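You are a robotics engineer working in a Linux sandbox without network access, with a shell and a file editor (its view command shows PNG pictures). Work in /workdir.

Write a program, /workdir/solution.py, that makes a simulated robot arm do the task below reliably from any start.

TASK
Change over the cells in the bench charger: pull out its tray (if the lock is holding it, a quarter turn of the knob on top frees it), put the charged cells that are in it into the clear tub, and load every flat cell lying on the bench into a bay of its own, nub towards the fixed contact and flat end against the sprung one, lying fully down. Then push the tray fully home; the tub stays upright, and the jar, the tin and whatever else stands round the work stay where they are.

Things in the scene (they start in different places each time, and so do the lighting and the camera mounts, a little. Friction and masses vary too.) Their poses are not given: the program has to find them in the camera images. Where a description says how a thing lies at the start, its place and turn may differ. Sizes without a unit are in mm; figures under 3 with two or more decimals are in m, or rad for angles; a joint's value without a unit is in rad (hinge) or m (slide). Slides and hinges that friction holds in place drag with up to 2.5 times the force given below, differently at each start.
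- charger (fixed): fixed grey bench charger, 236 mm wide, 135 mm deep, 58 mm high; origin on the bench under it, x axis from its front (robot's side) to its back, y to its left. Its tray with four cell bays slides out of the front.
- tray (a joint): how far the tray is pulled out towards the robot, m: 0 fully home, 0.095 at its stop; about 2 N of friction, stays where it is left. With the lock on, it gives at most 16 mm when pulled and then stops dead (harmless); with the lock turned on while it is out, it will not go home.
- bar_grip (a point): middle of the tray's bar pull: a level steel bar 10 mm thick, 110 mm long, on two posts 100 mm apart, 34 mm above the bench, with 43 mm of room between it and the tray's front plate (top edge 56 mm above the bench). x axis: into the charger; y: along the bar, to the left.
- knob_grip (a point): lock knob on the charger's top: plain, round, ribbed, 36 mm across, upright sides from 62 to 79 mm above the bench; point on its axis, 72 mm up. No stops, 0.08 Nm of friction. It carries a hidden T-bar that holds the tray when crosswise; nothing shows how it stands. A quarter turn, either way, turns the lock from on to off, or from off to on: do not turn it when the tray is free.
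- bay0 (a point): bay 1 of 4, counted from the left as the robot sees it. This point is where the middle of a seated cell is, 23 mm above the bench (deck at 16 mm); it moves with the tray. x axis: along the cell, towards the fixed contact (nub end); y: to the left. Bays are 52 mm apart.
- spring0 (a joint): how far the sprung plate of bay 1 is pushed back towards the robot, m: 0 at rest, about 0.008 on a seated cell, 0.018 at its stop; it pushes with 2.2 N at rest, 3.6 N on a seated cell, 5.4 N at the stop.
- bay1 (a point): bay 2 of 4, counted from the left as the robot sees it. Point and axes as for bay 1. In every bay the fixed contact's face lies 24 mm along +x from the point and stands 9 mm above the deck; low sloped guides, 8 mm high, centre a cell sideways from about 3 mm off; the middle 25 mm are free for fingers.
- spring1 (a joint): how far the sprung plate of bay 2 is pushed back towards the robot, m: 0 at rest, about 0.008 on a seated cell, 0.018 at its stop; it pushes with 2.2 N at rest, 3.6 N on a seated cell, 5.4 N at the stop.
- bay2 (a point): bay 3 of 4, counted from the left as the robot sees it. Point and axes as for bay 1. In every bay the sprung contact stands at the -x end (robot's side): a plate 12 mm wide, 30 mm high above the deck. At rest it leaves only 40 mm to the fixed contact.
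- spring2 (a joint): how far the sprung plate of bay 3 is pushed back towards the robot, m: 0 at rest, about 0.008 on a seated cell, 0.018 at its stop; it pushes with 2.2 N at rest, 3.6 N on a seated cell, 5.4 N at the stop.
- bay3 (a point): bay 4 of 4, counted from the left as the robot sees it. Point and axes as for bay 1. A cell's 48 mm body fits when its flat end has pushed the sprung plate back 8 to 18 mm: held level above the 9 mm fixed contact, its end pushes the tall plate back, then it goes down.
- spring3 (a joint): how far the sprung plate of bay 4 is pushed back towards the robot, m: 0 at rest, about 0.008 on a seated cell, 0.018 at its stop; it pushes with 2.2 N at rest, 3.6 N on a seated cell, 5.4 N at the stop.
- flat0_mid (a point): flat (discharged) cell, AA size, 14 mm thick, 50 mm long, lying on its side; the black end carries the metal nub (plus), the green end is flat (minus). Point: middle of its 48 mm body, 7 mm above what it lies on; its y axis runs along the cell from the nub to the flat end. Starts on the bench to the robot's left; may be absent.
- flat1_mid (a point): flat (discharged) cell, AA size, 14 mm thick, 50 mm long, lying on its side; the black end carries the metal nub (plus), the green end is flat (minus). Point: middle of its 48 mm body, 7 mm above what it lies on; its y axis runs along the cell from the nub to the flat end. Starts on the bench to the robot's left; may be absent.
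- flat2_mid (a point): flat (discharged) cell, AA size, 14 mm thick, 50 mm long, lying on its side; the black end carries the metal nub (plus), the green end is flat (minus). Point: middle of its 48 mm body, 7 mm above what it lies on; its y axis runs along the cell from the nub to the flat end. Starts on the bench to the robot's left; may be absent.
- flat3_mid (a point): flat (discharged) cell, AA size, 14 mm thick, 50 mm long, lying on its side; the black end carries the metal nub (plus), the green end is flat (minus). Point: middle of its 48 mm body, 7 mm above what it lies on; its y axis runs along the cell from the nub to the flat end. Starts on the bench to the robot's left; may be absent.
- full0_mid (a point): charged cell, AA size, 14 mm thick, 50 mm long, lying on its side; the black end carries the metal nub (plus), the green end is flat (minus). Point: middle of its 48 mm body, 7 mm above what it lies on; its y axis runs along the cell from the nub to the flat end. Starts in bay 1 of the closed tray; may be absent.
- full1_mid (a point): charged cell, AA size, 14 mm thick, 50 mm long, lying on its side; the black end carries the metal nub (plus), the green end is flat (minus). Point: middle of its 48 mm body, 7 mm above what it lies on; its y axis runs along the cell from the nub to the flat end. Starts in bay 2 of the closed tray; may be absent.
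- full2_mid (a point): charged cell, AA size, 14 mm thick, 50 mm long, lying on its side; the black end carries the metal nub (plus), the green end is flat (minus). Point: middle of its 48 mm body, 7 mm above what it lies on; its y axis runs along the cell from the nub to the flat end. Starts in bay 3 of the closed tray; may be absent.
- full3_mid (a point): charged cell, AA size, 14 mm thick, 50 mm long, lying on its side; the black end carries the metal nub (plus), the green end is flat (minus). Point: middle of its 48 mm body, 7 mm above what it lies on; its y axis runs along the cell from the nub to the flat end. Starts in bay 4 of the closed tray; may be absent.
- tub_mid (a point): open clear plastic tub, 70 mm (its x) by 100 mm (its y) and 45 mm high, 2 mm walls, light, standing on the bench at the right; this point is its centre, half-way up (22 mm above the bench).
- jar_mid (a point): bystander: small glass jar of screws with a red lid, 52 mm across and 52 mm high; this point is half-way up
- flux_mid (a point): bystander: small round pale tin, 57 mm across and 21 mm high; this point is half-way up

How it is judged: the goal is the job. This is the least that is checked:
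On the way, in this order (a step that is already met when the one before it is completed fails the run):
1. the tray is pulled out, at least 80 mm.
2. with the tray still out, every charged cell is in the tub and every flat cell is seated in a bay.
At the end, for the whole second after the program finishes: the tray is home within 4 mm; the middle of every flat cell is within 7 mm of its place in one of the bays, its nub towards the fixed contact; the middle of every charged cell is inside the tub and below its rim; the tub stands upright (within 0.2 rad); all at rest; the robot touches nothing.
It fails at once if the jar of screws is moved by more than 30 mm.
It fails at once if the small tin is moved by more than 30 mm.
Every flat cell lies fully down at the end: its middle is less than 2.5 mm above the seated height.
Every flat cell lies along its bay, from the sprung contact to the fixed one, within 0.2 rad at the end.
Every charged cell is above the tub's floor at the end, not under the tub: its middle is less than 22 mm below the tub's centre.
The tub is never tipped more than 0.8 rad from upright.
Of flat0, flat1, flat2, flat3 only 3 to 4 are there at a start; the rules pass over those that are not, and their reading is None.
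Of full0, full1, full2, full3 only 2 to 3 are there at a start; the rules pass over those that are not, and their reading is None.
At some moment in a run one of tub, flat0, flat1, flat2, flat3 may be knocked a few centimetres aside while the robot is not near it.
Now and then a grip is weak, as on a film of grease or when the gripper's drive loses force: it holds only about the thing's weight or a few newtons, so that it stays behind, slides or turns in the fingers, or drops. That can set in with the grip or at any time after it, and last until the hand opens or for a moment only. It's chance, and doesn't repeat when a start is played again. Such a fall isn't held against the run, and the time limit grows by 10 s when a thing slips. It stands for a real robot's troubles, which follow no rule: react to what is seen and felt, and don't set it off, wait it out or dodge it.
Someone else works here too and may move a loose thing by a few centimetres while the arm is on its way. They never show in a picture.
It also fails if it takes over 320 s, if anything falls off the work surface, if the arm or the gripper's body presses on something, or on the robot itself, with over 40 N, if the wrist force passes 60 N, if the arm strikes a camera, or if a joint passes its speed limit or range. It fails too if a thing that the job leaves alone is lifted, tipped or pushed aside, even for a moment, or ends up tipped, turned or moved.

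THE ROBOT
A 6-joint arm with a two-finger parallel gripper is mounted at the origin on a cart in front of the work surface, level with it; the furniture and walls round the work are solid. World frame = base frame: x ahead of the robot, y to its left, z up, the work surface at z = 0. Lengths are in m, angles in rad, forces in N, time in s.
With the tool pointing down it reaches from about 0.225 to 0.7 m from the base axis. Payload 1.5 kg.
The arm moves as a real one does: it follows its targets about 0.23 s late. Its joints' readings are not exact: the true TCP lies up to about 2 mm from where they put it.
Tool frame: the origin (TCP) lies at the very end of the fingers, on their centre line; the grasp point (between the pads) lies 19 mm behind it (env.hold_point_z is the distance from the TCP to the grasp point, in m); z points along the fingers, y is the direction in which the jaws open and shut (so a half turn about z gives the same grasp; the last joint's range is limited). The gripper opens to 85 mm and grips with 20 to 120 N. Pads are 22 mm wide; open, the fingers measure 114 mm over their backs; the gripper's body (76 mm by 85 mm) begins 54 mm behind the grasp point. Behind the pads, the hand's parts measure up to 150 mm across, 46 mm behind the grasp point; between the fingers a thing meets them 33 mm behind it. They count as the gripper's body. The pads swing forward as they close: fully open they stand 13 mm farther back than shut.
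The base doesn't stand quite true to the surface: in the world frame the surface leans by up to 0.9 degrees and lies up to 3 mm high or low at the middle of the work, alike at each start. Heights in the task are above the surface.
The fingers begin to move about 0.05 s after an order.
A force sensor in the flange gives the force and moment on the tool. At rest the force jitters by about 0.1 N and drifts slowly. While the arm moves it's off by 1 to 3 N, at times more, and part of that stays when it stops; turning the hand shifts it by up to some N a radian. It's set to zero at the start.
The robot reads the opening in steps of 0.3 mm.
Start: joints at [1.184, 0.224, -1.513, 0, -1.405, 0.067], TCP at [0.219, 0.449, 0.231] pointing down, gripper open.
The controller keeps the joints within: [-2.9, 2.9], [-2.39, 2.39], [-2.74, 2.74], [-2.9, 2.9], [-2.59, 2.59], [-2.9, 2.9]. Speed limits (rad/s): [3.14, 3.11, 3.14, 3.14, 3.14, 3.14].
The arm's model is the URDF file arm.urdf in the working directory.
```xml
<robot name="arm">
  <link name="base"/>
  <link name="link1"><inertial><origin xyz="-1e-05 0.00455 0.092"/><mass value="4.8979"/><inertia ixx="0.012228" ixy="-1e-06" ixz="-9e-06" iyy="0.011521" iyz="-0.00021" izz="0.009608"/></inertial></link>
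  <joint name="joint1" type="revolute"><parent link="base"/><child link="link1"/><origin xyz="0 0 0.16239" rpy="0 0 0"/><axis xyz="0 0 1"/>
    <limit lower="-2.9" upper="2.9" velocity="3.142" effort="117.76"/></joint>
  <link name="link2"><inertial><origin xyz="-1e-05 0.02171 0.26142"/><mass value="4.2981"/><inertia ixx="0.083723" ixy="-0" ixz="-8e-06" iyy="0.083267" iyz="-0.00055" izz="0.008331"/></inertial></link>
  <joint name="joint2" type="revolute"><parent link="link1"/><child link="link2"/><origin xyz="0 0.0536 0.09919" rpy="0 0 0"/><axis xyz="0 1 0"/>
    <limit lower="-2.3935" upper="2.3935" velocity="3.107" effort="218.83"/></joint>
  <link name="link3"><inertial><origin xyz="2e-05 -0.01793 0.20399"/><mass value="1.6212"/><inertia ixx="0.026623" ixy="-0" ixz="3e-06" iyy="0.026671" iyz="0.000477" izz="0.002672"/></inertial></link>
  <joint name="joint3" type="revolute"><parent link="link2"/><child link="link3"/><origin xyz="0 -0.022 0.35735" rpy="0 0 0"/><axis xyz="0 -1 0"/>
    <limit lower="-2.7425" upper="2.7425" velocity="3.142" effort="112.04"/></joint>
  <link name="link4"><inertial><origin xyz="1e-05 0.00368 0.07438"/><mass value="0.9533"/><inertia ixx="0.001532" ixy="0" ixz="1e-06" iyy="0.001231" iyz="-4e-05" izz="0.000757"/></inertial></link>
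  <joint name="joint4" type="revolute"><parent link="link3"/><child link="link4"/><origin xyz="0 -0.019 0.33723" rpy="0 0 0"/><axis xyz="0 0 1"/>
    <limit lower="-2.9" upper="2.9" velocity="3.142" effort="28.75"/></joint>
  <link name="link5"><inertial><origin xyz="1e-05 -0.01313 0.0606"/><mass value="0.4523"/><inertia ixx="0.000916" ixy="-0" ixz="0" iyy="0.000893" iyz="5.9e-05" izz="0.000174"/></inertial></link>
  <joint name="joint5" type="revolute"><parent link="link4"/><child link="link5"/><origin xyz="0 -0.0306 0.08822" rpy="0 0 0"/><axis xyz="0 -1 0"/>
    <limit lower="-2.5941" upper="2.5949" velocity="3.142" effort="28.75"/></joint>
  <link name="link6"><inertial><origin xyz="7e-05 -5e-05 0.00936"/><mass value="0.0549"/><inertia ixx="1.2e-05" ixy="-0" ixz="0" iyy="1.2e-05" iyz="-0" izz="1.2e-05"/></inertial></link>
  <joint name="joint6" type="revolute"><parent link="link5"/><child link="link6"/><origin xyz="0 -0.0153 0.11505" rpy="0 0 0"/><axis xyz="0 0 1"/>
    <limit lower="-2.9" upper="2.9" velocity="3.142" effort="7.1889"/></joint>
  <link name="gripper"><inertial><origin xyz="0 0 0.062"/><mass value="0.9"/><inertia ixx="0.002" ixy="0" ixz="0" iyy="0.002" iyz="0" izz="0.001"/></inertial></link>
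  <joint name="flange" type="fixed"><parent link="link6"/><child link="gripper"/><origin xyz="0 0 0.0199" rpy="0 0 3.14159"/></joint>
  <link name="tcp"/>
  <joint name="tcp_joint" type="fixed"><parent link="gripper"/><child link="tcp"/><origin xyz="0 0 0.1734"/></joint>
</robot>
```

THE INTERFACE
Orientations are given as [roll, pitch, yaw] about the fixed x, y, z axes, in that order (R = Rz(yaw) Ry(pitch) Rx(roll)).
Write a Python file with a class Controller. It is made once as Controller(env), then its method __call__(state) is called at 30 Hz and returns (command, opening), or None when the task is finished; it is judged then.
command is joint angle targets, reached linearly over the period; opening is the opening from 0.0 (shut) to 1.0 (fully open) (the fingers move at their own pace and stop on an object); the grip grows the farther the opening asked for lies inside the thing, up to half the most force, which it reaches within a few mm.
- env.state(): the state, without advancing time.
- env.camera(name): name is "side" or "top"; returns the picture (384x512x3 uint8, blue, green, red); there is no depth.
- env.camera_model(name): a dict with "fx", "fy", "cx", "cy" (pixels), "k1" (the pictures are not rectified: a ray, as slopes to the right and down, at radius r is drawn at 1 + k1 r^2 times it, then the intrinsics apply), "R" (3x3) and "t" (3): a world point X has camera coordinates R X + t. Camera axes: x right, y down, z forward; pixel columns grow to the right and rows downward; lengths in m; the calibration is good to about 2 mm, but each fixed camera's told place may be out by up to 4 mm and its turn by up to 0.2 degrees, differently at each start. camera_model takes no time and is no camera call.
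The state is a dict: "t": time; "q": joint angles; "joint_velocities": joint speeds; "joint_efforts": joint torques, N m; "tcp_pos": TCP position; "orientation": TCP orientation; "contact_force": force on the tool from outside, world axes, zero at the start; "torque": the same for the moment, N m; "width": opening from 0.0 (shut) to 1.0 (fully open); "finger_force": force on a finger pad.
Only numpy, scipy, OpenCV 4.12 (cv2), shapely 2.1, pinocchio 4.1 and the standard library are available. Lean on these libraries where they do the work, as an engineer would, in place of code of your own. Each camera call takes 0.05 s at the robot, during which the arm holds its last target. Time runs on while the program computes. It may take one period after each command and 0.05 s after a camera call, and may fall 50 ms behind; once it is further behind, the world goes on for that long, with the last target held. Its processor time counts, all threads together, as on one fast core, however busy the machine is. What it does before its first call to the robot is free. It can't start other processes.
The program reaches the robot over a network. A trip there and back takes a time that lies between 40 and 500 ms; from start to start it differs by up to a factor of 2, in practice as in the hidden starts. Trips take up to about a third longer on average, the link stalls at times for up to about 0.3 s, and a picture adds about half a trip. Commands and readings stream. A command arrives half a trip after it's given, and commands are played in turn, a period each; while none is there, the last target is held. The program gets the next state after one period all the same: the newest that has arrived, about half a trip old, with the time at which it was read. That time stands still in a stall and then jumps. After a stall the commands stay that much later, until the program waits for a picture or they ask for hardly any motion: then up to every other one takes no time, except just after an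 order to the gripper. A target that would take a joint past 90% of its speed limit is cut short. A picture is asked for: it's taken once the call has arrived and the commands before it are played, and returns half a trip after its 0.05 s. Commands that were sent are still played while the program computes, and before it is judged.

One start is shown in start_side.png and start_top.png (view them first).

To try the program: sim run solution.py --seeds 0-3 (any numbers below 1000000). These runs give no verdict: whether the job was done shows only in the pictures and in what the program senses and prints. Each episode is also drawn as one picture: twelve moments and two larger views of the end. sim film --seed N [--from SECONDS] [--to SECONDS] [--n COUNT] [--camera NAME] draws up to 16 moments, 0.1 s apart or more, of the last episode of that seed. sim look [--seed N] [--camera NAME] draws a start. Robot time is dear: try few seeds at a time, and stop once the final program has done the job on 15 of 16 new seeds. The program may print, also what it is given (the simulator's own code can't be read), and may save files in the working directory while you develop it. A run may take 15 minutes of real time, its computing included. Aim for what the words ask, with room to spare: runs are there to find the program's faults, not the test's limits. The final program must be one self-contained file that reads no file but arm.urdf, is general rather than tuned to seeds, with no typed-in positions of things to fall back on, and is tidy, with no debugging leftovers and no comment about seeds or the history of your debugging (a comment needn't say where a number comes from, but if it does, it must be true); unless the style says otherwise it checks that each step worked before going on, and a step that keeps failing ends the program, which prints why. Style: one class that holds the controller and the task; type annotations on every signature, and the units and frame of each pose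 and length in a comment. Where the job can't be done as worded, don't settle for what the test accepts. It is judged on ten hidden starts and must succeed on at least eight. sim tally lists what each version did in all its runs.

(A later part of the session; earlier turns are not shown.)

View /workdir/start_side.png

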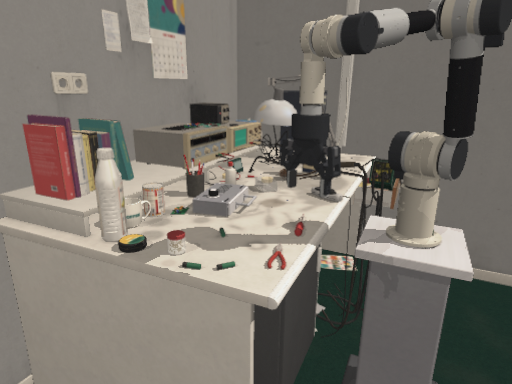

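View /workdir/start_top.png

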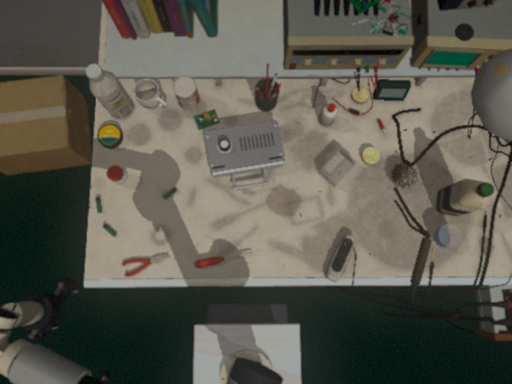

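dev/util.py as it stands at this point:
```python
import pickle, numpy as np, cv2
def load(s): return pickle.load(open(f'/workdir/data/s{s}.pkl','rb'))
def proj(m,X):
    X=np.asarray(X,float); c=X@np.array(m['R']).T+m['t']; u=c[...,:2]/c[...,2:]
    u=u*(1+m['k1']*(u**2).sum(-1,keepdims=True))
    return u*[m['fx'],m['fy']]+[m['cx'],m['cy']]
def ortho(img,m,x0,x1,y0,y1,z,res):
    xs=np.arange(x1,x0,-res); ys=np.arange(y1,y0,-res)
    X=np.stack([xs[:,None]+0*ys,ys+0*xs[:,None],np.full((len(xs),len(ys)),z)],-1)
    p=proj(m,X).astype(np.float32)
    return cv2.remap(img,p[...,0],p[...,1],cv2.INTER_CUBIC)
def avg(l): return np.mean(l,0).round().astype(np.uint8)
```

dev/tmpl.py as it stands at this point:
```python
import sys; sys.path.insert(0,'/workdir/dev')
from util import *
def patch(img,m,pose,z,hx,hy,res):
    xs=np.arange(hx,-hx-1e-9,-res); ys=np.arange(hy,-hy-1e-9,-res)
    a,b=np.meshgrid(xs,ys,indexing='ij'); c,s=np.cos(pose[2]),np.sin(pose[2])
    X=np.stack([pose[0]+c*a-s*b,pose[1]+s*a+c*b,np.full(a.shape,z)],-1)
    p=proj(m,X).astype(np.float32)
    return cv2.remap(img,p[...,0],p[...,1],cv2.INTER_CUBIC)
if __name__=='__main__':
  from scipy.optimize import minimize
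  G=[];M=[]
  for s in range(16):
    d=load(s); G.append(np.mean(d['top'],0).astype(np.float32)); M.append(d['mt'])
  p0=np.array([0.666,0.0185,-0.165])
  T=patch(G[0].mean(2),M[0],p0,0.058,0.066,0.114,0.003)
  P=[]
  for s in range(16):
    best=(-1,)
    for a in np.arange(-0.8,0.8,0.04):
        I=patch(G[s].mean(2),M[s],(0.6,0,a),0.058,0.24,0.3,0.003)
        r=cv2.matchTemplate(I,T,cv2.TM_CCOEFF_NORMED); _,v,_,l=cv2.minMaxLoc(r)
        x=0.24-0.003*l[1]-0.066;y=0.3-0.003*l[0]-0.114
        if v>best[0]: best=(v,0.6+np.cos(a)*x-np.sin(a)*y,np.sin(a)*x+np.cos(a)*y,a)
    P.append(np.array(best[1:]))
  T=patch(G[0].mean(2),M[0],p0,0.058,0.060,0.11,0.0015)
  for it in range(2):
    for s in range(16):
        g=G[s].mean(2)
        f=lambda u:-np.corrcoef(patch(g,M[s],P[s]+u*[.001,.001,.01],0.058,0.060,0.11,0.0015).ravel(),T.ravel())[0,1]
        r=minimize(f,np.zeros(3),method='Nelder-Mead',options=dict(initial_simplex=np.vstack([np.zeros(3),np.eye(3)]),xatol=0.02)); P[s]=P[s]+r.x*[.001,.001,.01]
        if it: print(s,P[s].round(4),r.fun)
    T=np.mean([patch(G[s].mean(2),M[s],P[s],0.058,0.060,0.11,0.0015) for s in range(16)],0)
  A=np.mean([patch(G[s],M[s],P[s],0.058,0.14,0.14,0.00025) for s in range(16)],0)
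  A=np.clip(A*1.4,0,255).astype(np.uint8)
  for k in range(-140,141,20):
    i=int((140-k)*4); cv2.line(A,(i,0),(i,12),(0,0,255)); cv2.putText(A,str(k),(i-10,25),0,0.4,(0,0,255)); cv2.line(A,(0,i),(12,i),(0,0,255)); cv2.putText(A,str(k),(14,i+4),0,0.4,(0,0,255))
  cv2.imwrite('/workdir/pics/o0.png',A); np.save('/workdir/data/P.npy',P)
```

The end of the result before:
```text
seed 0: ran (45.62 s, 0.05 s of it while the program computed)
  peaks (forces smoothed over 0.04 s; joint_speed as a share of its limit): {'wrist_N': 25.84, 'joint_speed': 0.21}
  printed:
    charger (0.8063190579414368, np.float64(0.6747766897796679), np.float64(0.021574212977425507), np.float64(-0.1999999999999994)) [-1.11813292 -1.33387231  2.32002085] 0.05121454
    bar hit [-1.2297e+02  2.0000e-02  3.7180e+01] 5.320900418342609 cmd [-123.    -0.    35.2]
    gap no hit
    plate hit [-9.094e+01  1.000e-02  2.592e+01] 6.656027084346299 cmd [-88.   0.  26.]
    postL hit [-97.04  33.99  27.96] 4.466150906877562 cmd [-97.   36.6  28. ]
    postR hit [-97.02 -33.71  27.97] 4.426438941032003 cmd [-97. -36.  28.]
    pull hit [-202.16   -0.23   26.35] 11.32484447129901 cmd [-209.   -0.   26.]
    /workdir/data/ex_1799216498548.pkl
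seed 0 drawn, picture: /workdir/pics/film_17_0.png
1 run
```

```bash
cd /workdir; cat > dev/plot.py <<'E'
import numpy as np, cv2
def plot(t,panels,tags=None,W=1700,H=220,path='/workdir/pics/plot.png'):
    out=[]; cols=[(0,0,220),(0,150,0),(220,0,0),(0,150,200),(150,0,150),(0,0,0)]
    for name,ys in panels:
        im=np.full((H,W,3),255,np.uint8); ys=np.atleast_2d(np.array(ys,float)); lo,hi=np.nanmin(ys),np.nanmax(ys)+1e-9
        X=(50+(t-t[0])/(t[-1]-t[0])*(W-60)).astype(int)
        st=10**np.floor(np.log10((hi-lo)/4)); st*=[k for k in (1,2,5,10) if (hi-lo)/(st*k)<=10][0]
        for v in np.arange(np.ceil(lo/st)*st,hi,st):
            y=int(H-10-(v-lo)/(hi-lo)*(H-20)); cv2.line(im,(50,y),(W,y),(220,220,220)); cv2.putText(im,'%g'%round(v,5),(0,y+4),0,0.4,(0,0,0))
        if tags:
            for i in range(len(t)):
                if i==0 or tags[i]!=tags[i-1]: cv2.line(im,(X[i],0),(X[i],H),(200,200,200)); cv2.putText(im,'%s %.1f'%(tags[i],t[i]) if not out else '',(X[i],25+12*(i%5)),0,0.38,(90,90,90))
        for y,c in zip(ys,cols): cv2.polylines(im,[np.c_[X,(H-10-(y-lo)/(hi-lo)*(H-20)).astype(int)].astype(np.int32)],False,c,1,cv2.LINE_AA)
        cv2.putText(im,name,(55,12),0,0.45,(0,0,0)); out.append(im)
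    cv2.imwrite(path,np.vstack(out))
E
cat > dev/exv.py <<'E'
import sys,glob; sys.path.insert(0,'/workdir/dev')
from util import *; from plot import plot; from tmpl import patch
d=pickle.load(open(sorted(glob.glob('/workdir/data/ex_*'))[-1],'rb')); L=d['log']; a=d['cy']; R=np.array([[np.cos(a),-np.sin(a),0],[np.sin(a),np.cos(a),0],[0,0,1]])
t=np.array([l[1]['t'] for l in L]); g=lambda k:np.array([l[1][k] for l in L]); F=g('contact_force')@R; P=(g('tcp_pos')-d['O'])@R*1000; C=(np.array([l[2] for l in L])-d['O'])@R*1000
plot(t,[('F',np.clip(F,-14,14).T),('err',np.clip(C-P,-8,8).T),('tq',g('torque').T),('w',[g('width')*85,g('finger_force')])],[l[0] for l in L],H=330)
tag,st,tops,side=d['pics'][1]
A=patch(np.mean(tops,0).astype(np.float32),d['mt'],(*(d['O']+R@[-0.12,0,0])[:2],a),0.02,0.14,0.14,0.00025)
A=np.clip(A*1.5,0,255).astype(np.uint8)
for k in range(-140,141,20):
    i=int((140-k)*4); cv2.line(A,(i,0),(i,12),(0,0,255)); cv2.putText(A,str(k),(i-10,25),0,0.4,(0,0,255)); cv2.line(A,(0,i),(12,i),(0,0,255)); cv2.putText(A,str(k-120),(14,i+4),0,0.4,(0,0,255))
cv2.imwrite('/workdir/pics/o0.png',A)
cv2.imwrite('/workdir/pics/o1.png',np.vstack([np.hstack([cv2.resize(p[2][0][40:340,50:450],None,fx=2,fy=2,interpolation=cv2.INTER_CUBIC),cv2.resize(p[3][130:280,140:340],None,fx=4,fy=4,interpolation=cv2.INTER_CUBIC)]) for p in d['pics'][1:]]))
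E
python3 dev/exv.py
```

View /workdir/pics/plot.png

View /workdir/pics/o0.png

View /workdir/pics/o1.png

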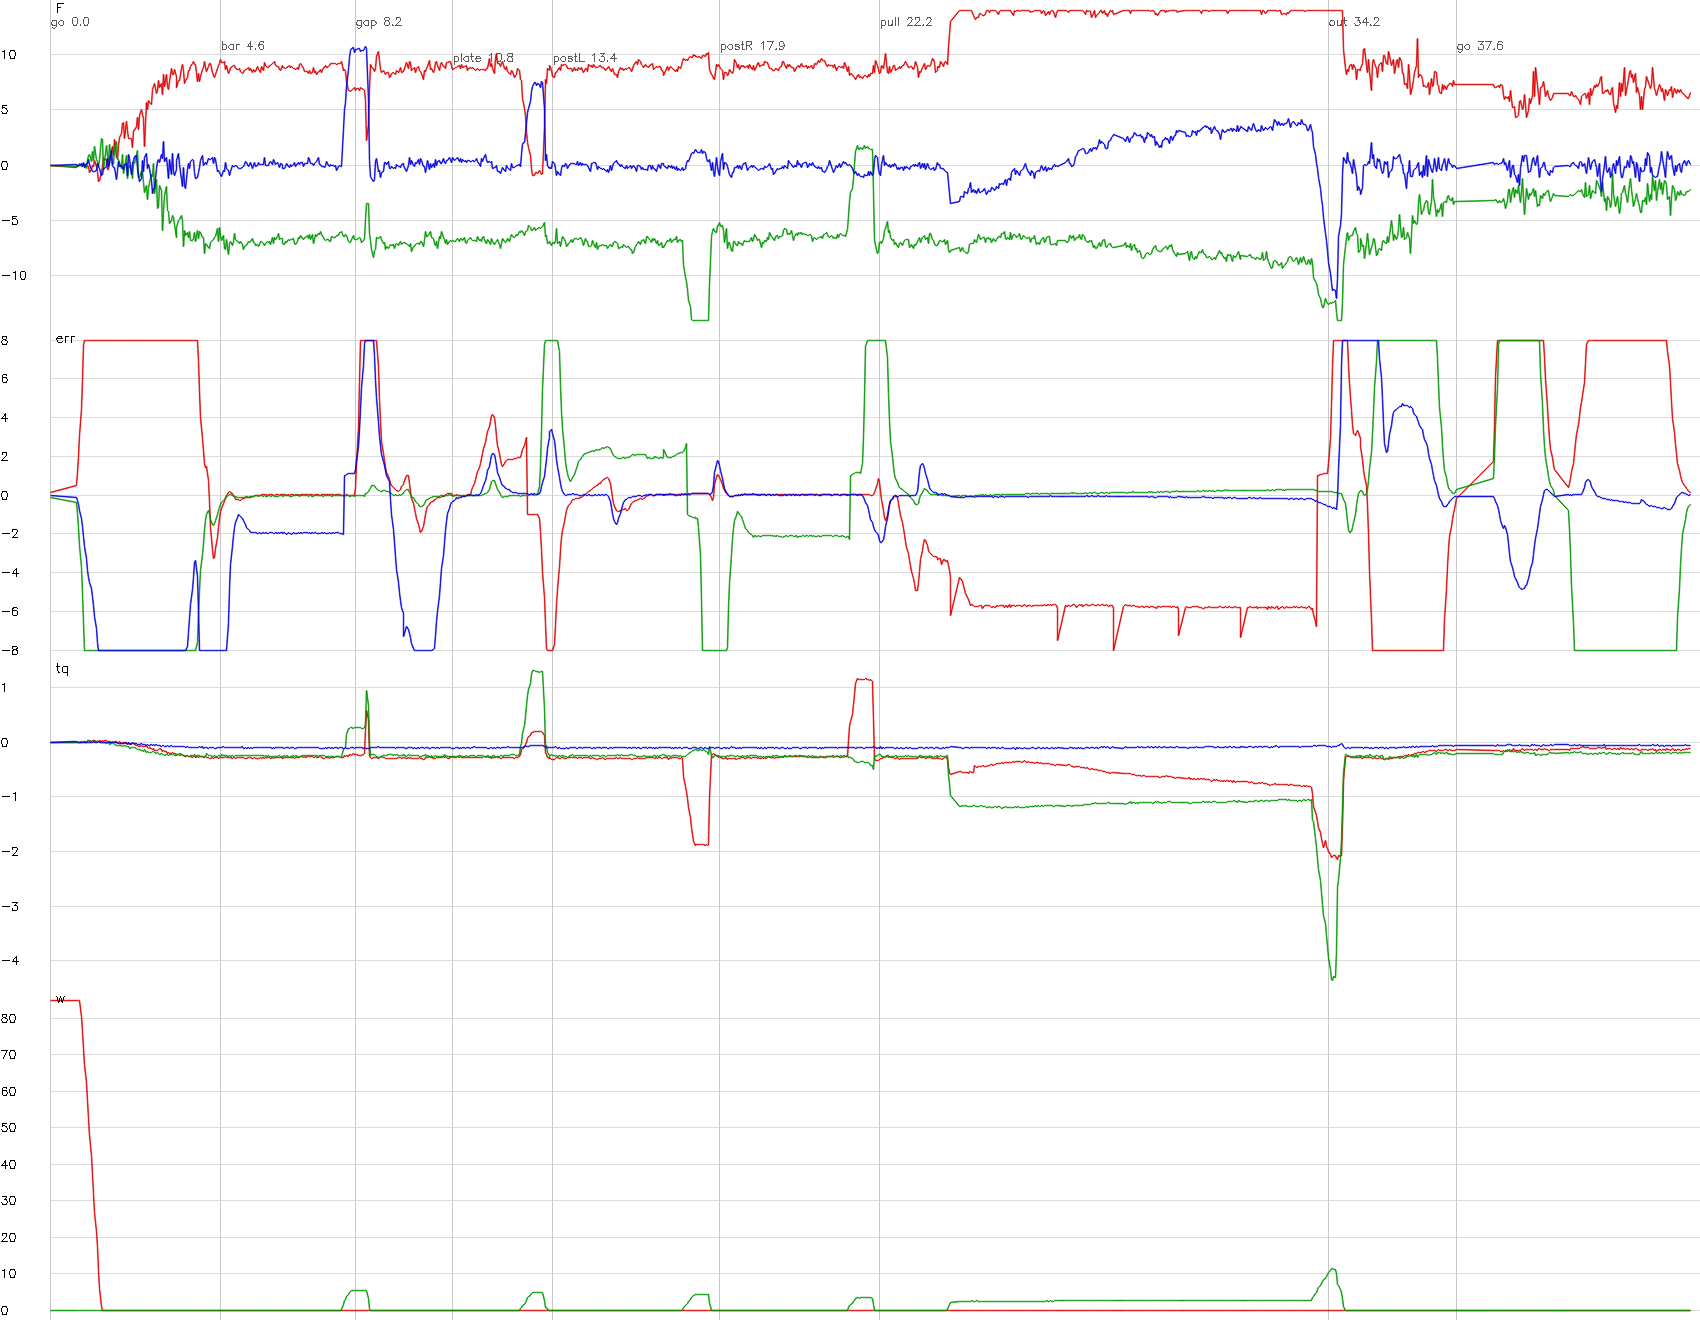

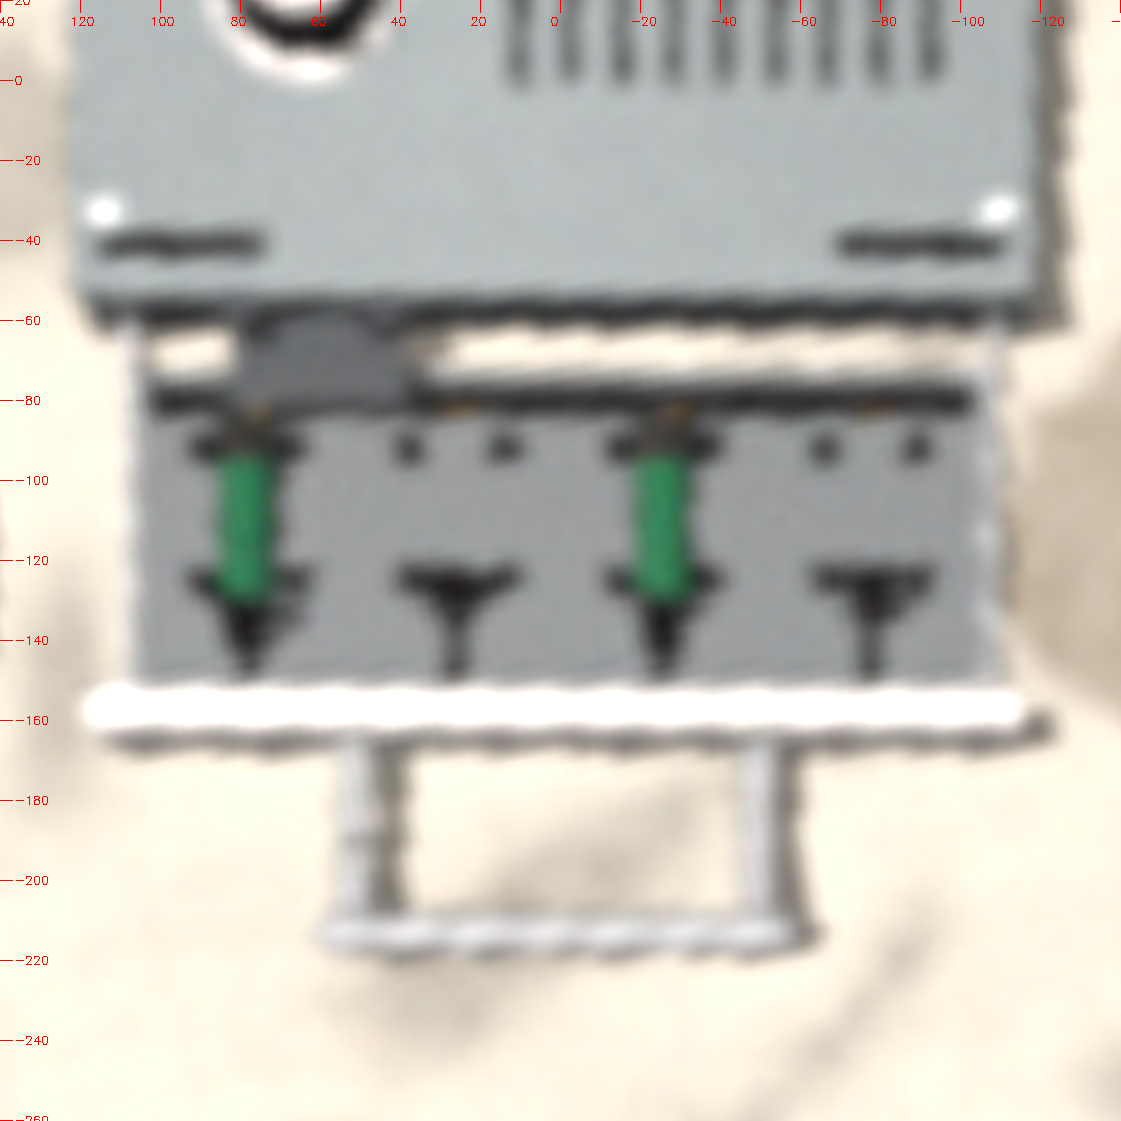

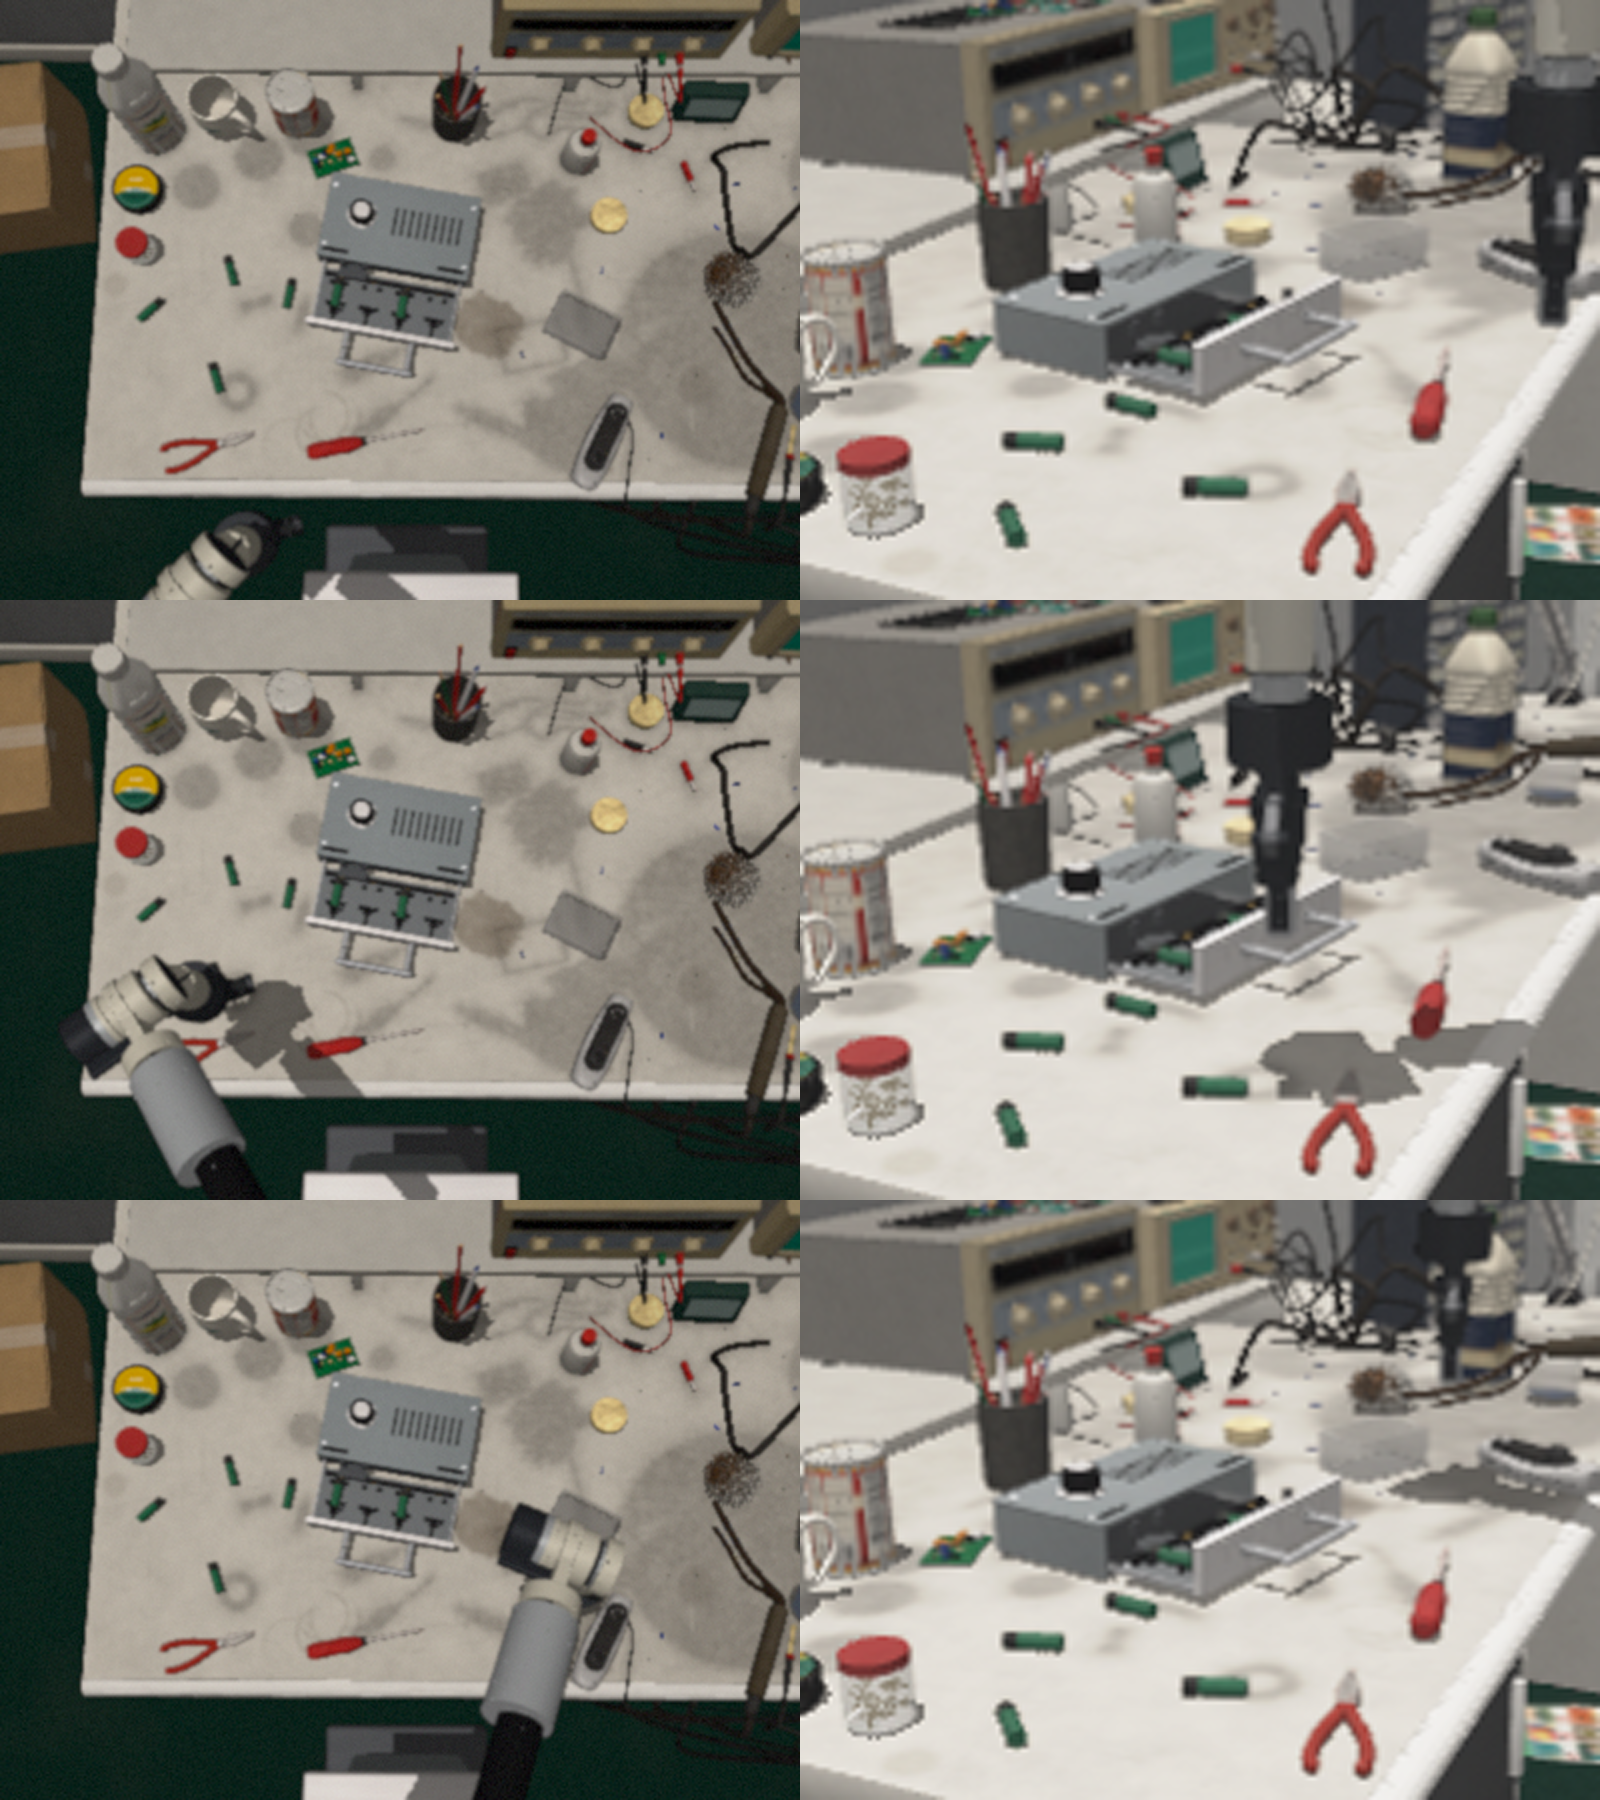

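```bash
cd /workdir; cat > dev/t.py <<'E'
import sys,glob; sys.path.insert(0,'/workdir/dev')
from util import *
d=pickle.load(open(sorted(glob.glob('/workdir/data/ex_*'))[-1],'rb')); L=d['log']; a=d['cy']; R=np.array([[np.cos(a),-np.sin(a),0],[np.sin(a),np.cos(a),0],[0,0,1]])
t=np.array([l[1]['t'] for l in L]); g=lambda k:np.array([l[1][k] for l in L]); F=g('contact_force')@R; P=(g('tcp_pos')-d['O'])@R*1000; C=(np.array([l[2] for l in L])-d['O'])@R*1000; ff=g('finger_force')
np.set_printoptions(precision=2,suppress=True,linewidth=200)
print(d['O'])
for t0,t1,k in [(7.7,8.3,2),(12.6,13.3,0),(16.9,17.6,1),(21.2,21.9,1),(23.8,24.4,0),(33.6,34.5,0)]:
    i=(t>t0)&(t<t1); print(P[i,k]);print(F[i,k]);print(ff[i]);print()
cv2.imwrite('/workdir/pics/o0.png',cv2.resize(avg([p[3] for p in d['pics'][1:2]])[175:240,180:290],None,fx=12,fy=12,interpolation=cv2.INTER_LANCZOS4))
E
python3 dev/t.py
```

View /workdir/pics/o0.png

```text
[ 0.67  0.02 -0.  ]
[39.58 39.43 39.2  39.05 39.   38.99 38.93 38.89 38.9  38.87 38.87 38.87 38.88 38.85 38.88 38.86 38.9 ]
[-0.07 -0.1  -0.13  3.23  4.97  5.68  7.09  8.62  9.7  10.39 10.51 10.61 10.13 10.47 10.39 10.57 10.5 ]
[0.   0.   0.   1.56 2.5  2.88 3.58 4.36 4.91 5.21 5.23 5.24 5.24 5.24 5.24 5.24 5.24]

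[-85.99 -85.99 -85.99 -86.01 -86.   -85.98 -85.97 -85.99 -85.98 -86.01 -86.   -85.98 -86.   -86.01 -85.98 -86.02 -86.   -86.01 -86.04 -86.06]
[ 5.98  5.15  4.49  3.01  2.08  1.54  0.85 -0.32 -0.94 -0.98 -0.71 -0.64 -0.73 -0.53 -0.69 -0.85 -0.76  3.43  7.73  7.37]
[1.22 1.6  2.12 2.69 3.3  3.58 3.99 4.5  4.8  4.8  4.76 4.75 4.75 4.76 4.75 4.75 4.76 2.71 0.58 0.57]

[33.82 33.79 33.82 33.85 33.89 33.94 33.98 34.   34.04 34.01 34.04 34.05 34.04 34.04 34.03 34.04 34.05 34.02 34.05 34.03]
[ -8.98 -10.13 -10.53 -11.23 -12.26 -12.76 -13.94 -14.79 -15.58 -16.05 -15.66 -15.97 -15.73 -15.79 -15.91 -15.87 -16.03 -15.87 -15.79 -15.51]
[0.8  1.28 1.56 1.91 2.37 2.87 3.36 3.73 4.05 4.28 4.23 4.23 4.23 4.25 4.25 4.24 4.24 4.24 4.23 4.22]

[-33.22 -33.37 -33.62 -33.78 -33.84 -33.85 -33.89 -33.94 -33.96 -34.   -34.   -34.02 -34.01 -33.98 -33.99 -34.01 -34.01 -33.98 -34.03 -34.03]
[-6.37 -6.44 -5.79 -4.63 -3.34 -2.53 -2.1  -1.23  0.06  1.25  1.77  1.38  1.43  1.56  1.37  1.56  1.75  1.47  1.63  1.49]
[0.   0.   0.   0.69 1.28 1.5  1.8  2.22 2.69 3.14 3.36 3.34 3.29 3.3  3.31 3.32 3.32 3.32 3.31 3.31]

[-105.43 -106.02 -106.34 -106.56 -106.96 -107.04 -107.08 -107.09 -107.09 -107.09 -107.09 -107.09 -107.09 -107.09 -109.42 -109.67 -109.89]
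[ 9.29  8.89  9.25  9.39  9.08 10.73 11.79 12.99 12.99 12.99 12.99 12.99 12.99 12.99 14.47 14.26 14.16]
[0.   0.   0.   0.   0.01 1.03 1.4  1.96 1.96 1.96 1.96 1.96 1.96 1.96 2.43 2.42 2.42]

[-201.23 -201.53 -201.77 -202.14 -202.16 -202.14 -202.19 -202.16 -202.18 -202.21 -202.22 -202.24 -202.25 -202.27 -202.26 -202.27 -202.29 -202.3  -202.31 -202.31 -202.3  -202.28 -202.26 -202.19
 -202.15 -202.15]
[14.34 14.42 14.05 15.85 16.85 18.44 19.37 20.08 21.56 22.28 23.24 25.05 25.59 26.44 27.79 28.71 29.74 31.09 32.17 32.17 31.83 31.87 29.4  23.45 22.35 20.67]
[ 2.48  2.48  2.48  3.53  3.64  4.47  4.91  5.5   6.07  6.65  7.23  7.81  8.38  8.71  9.29  9.81 10.34 10.88 11.41 11.43 11.21 11.24  9.97  7.    6.65  5.65]
```

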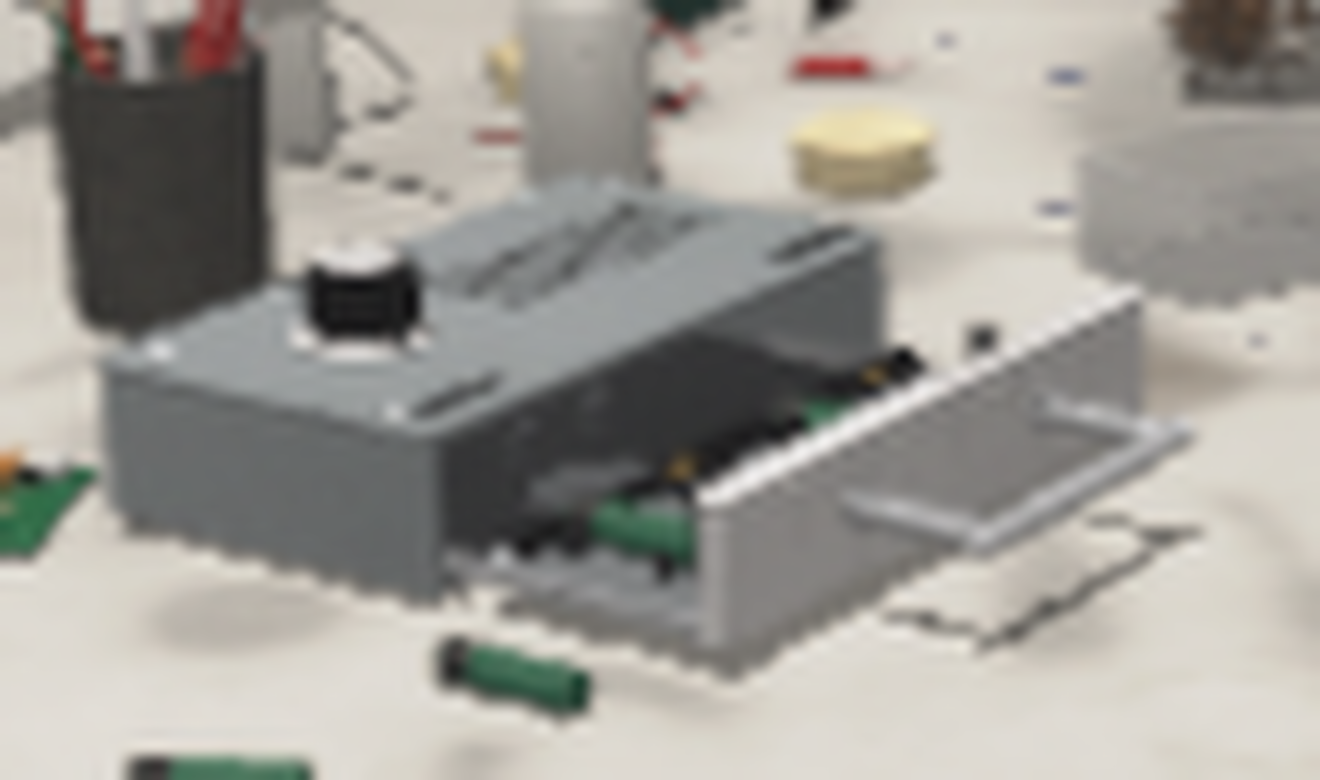

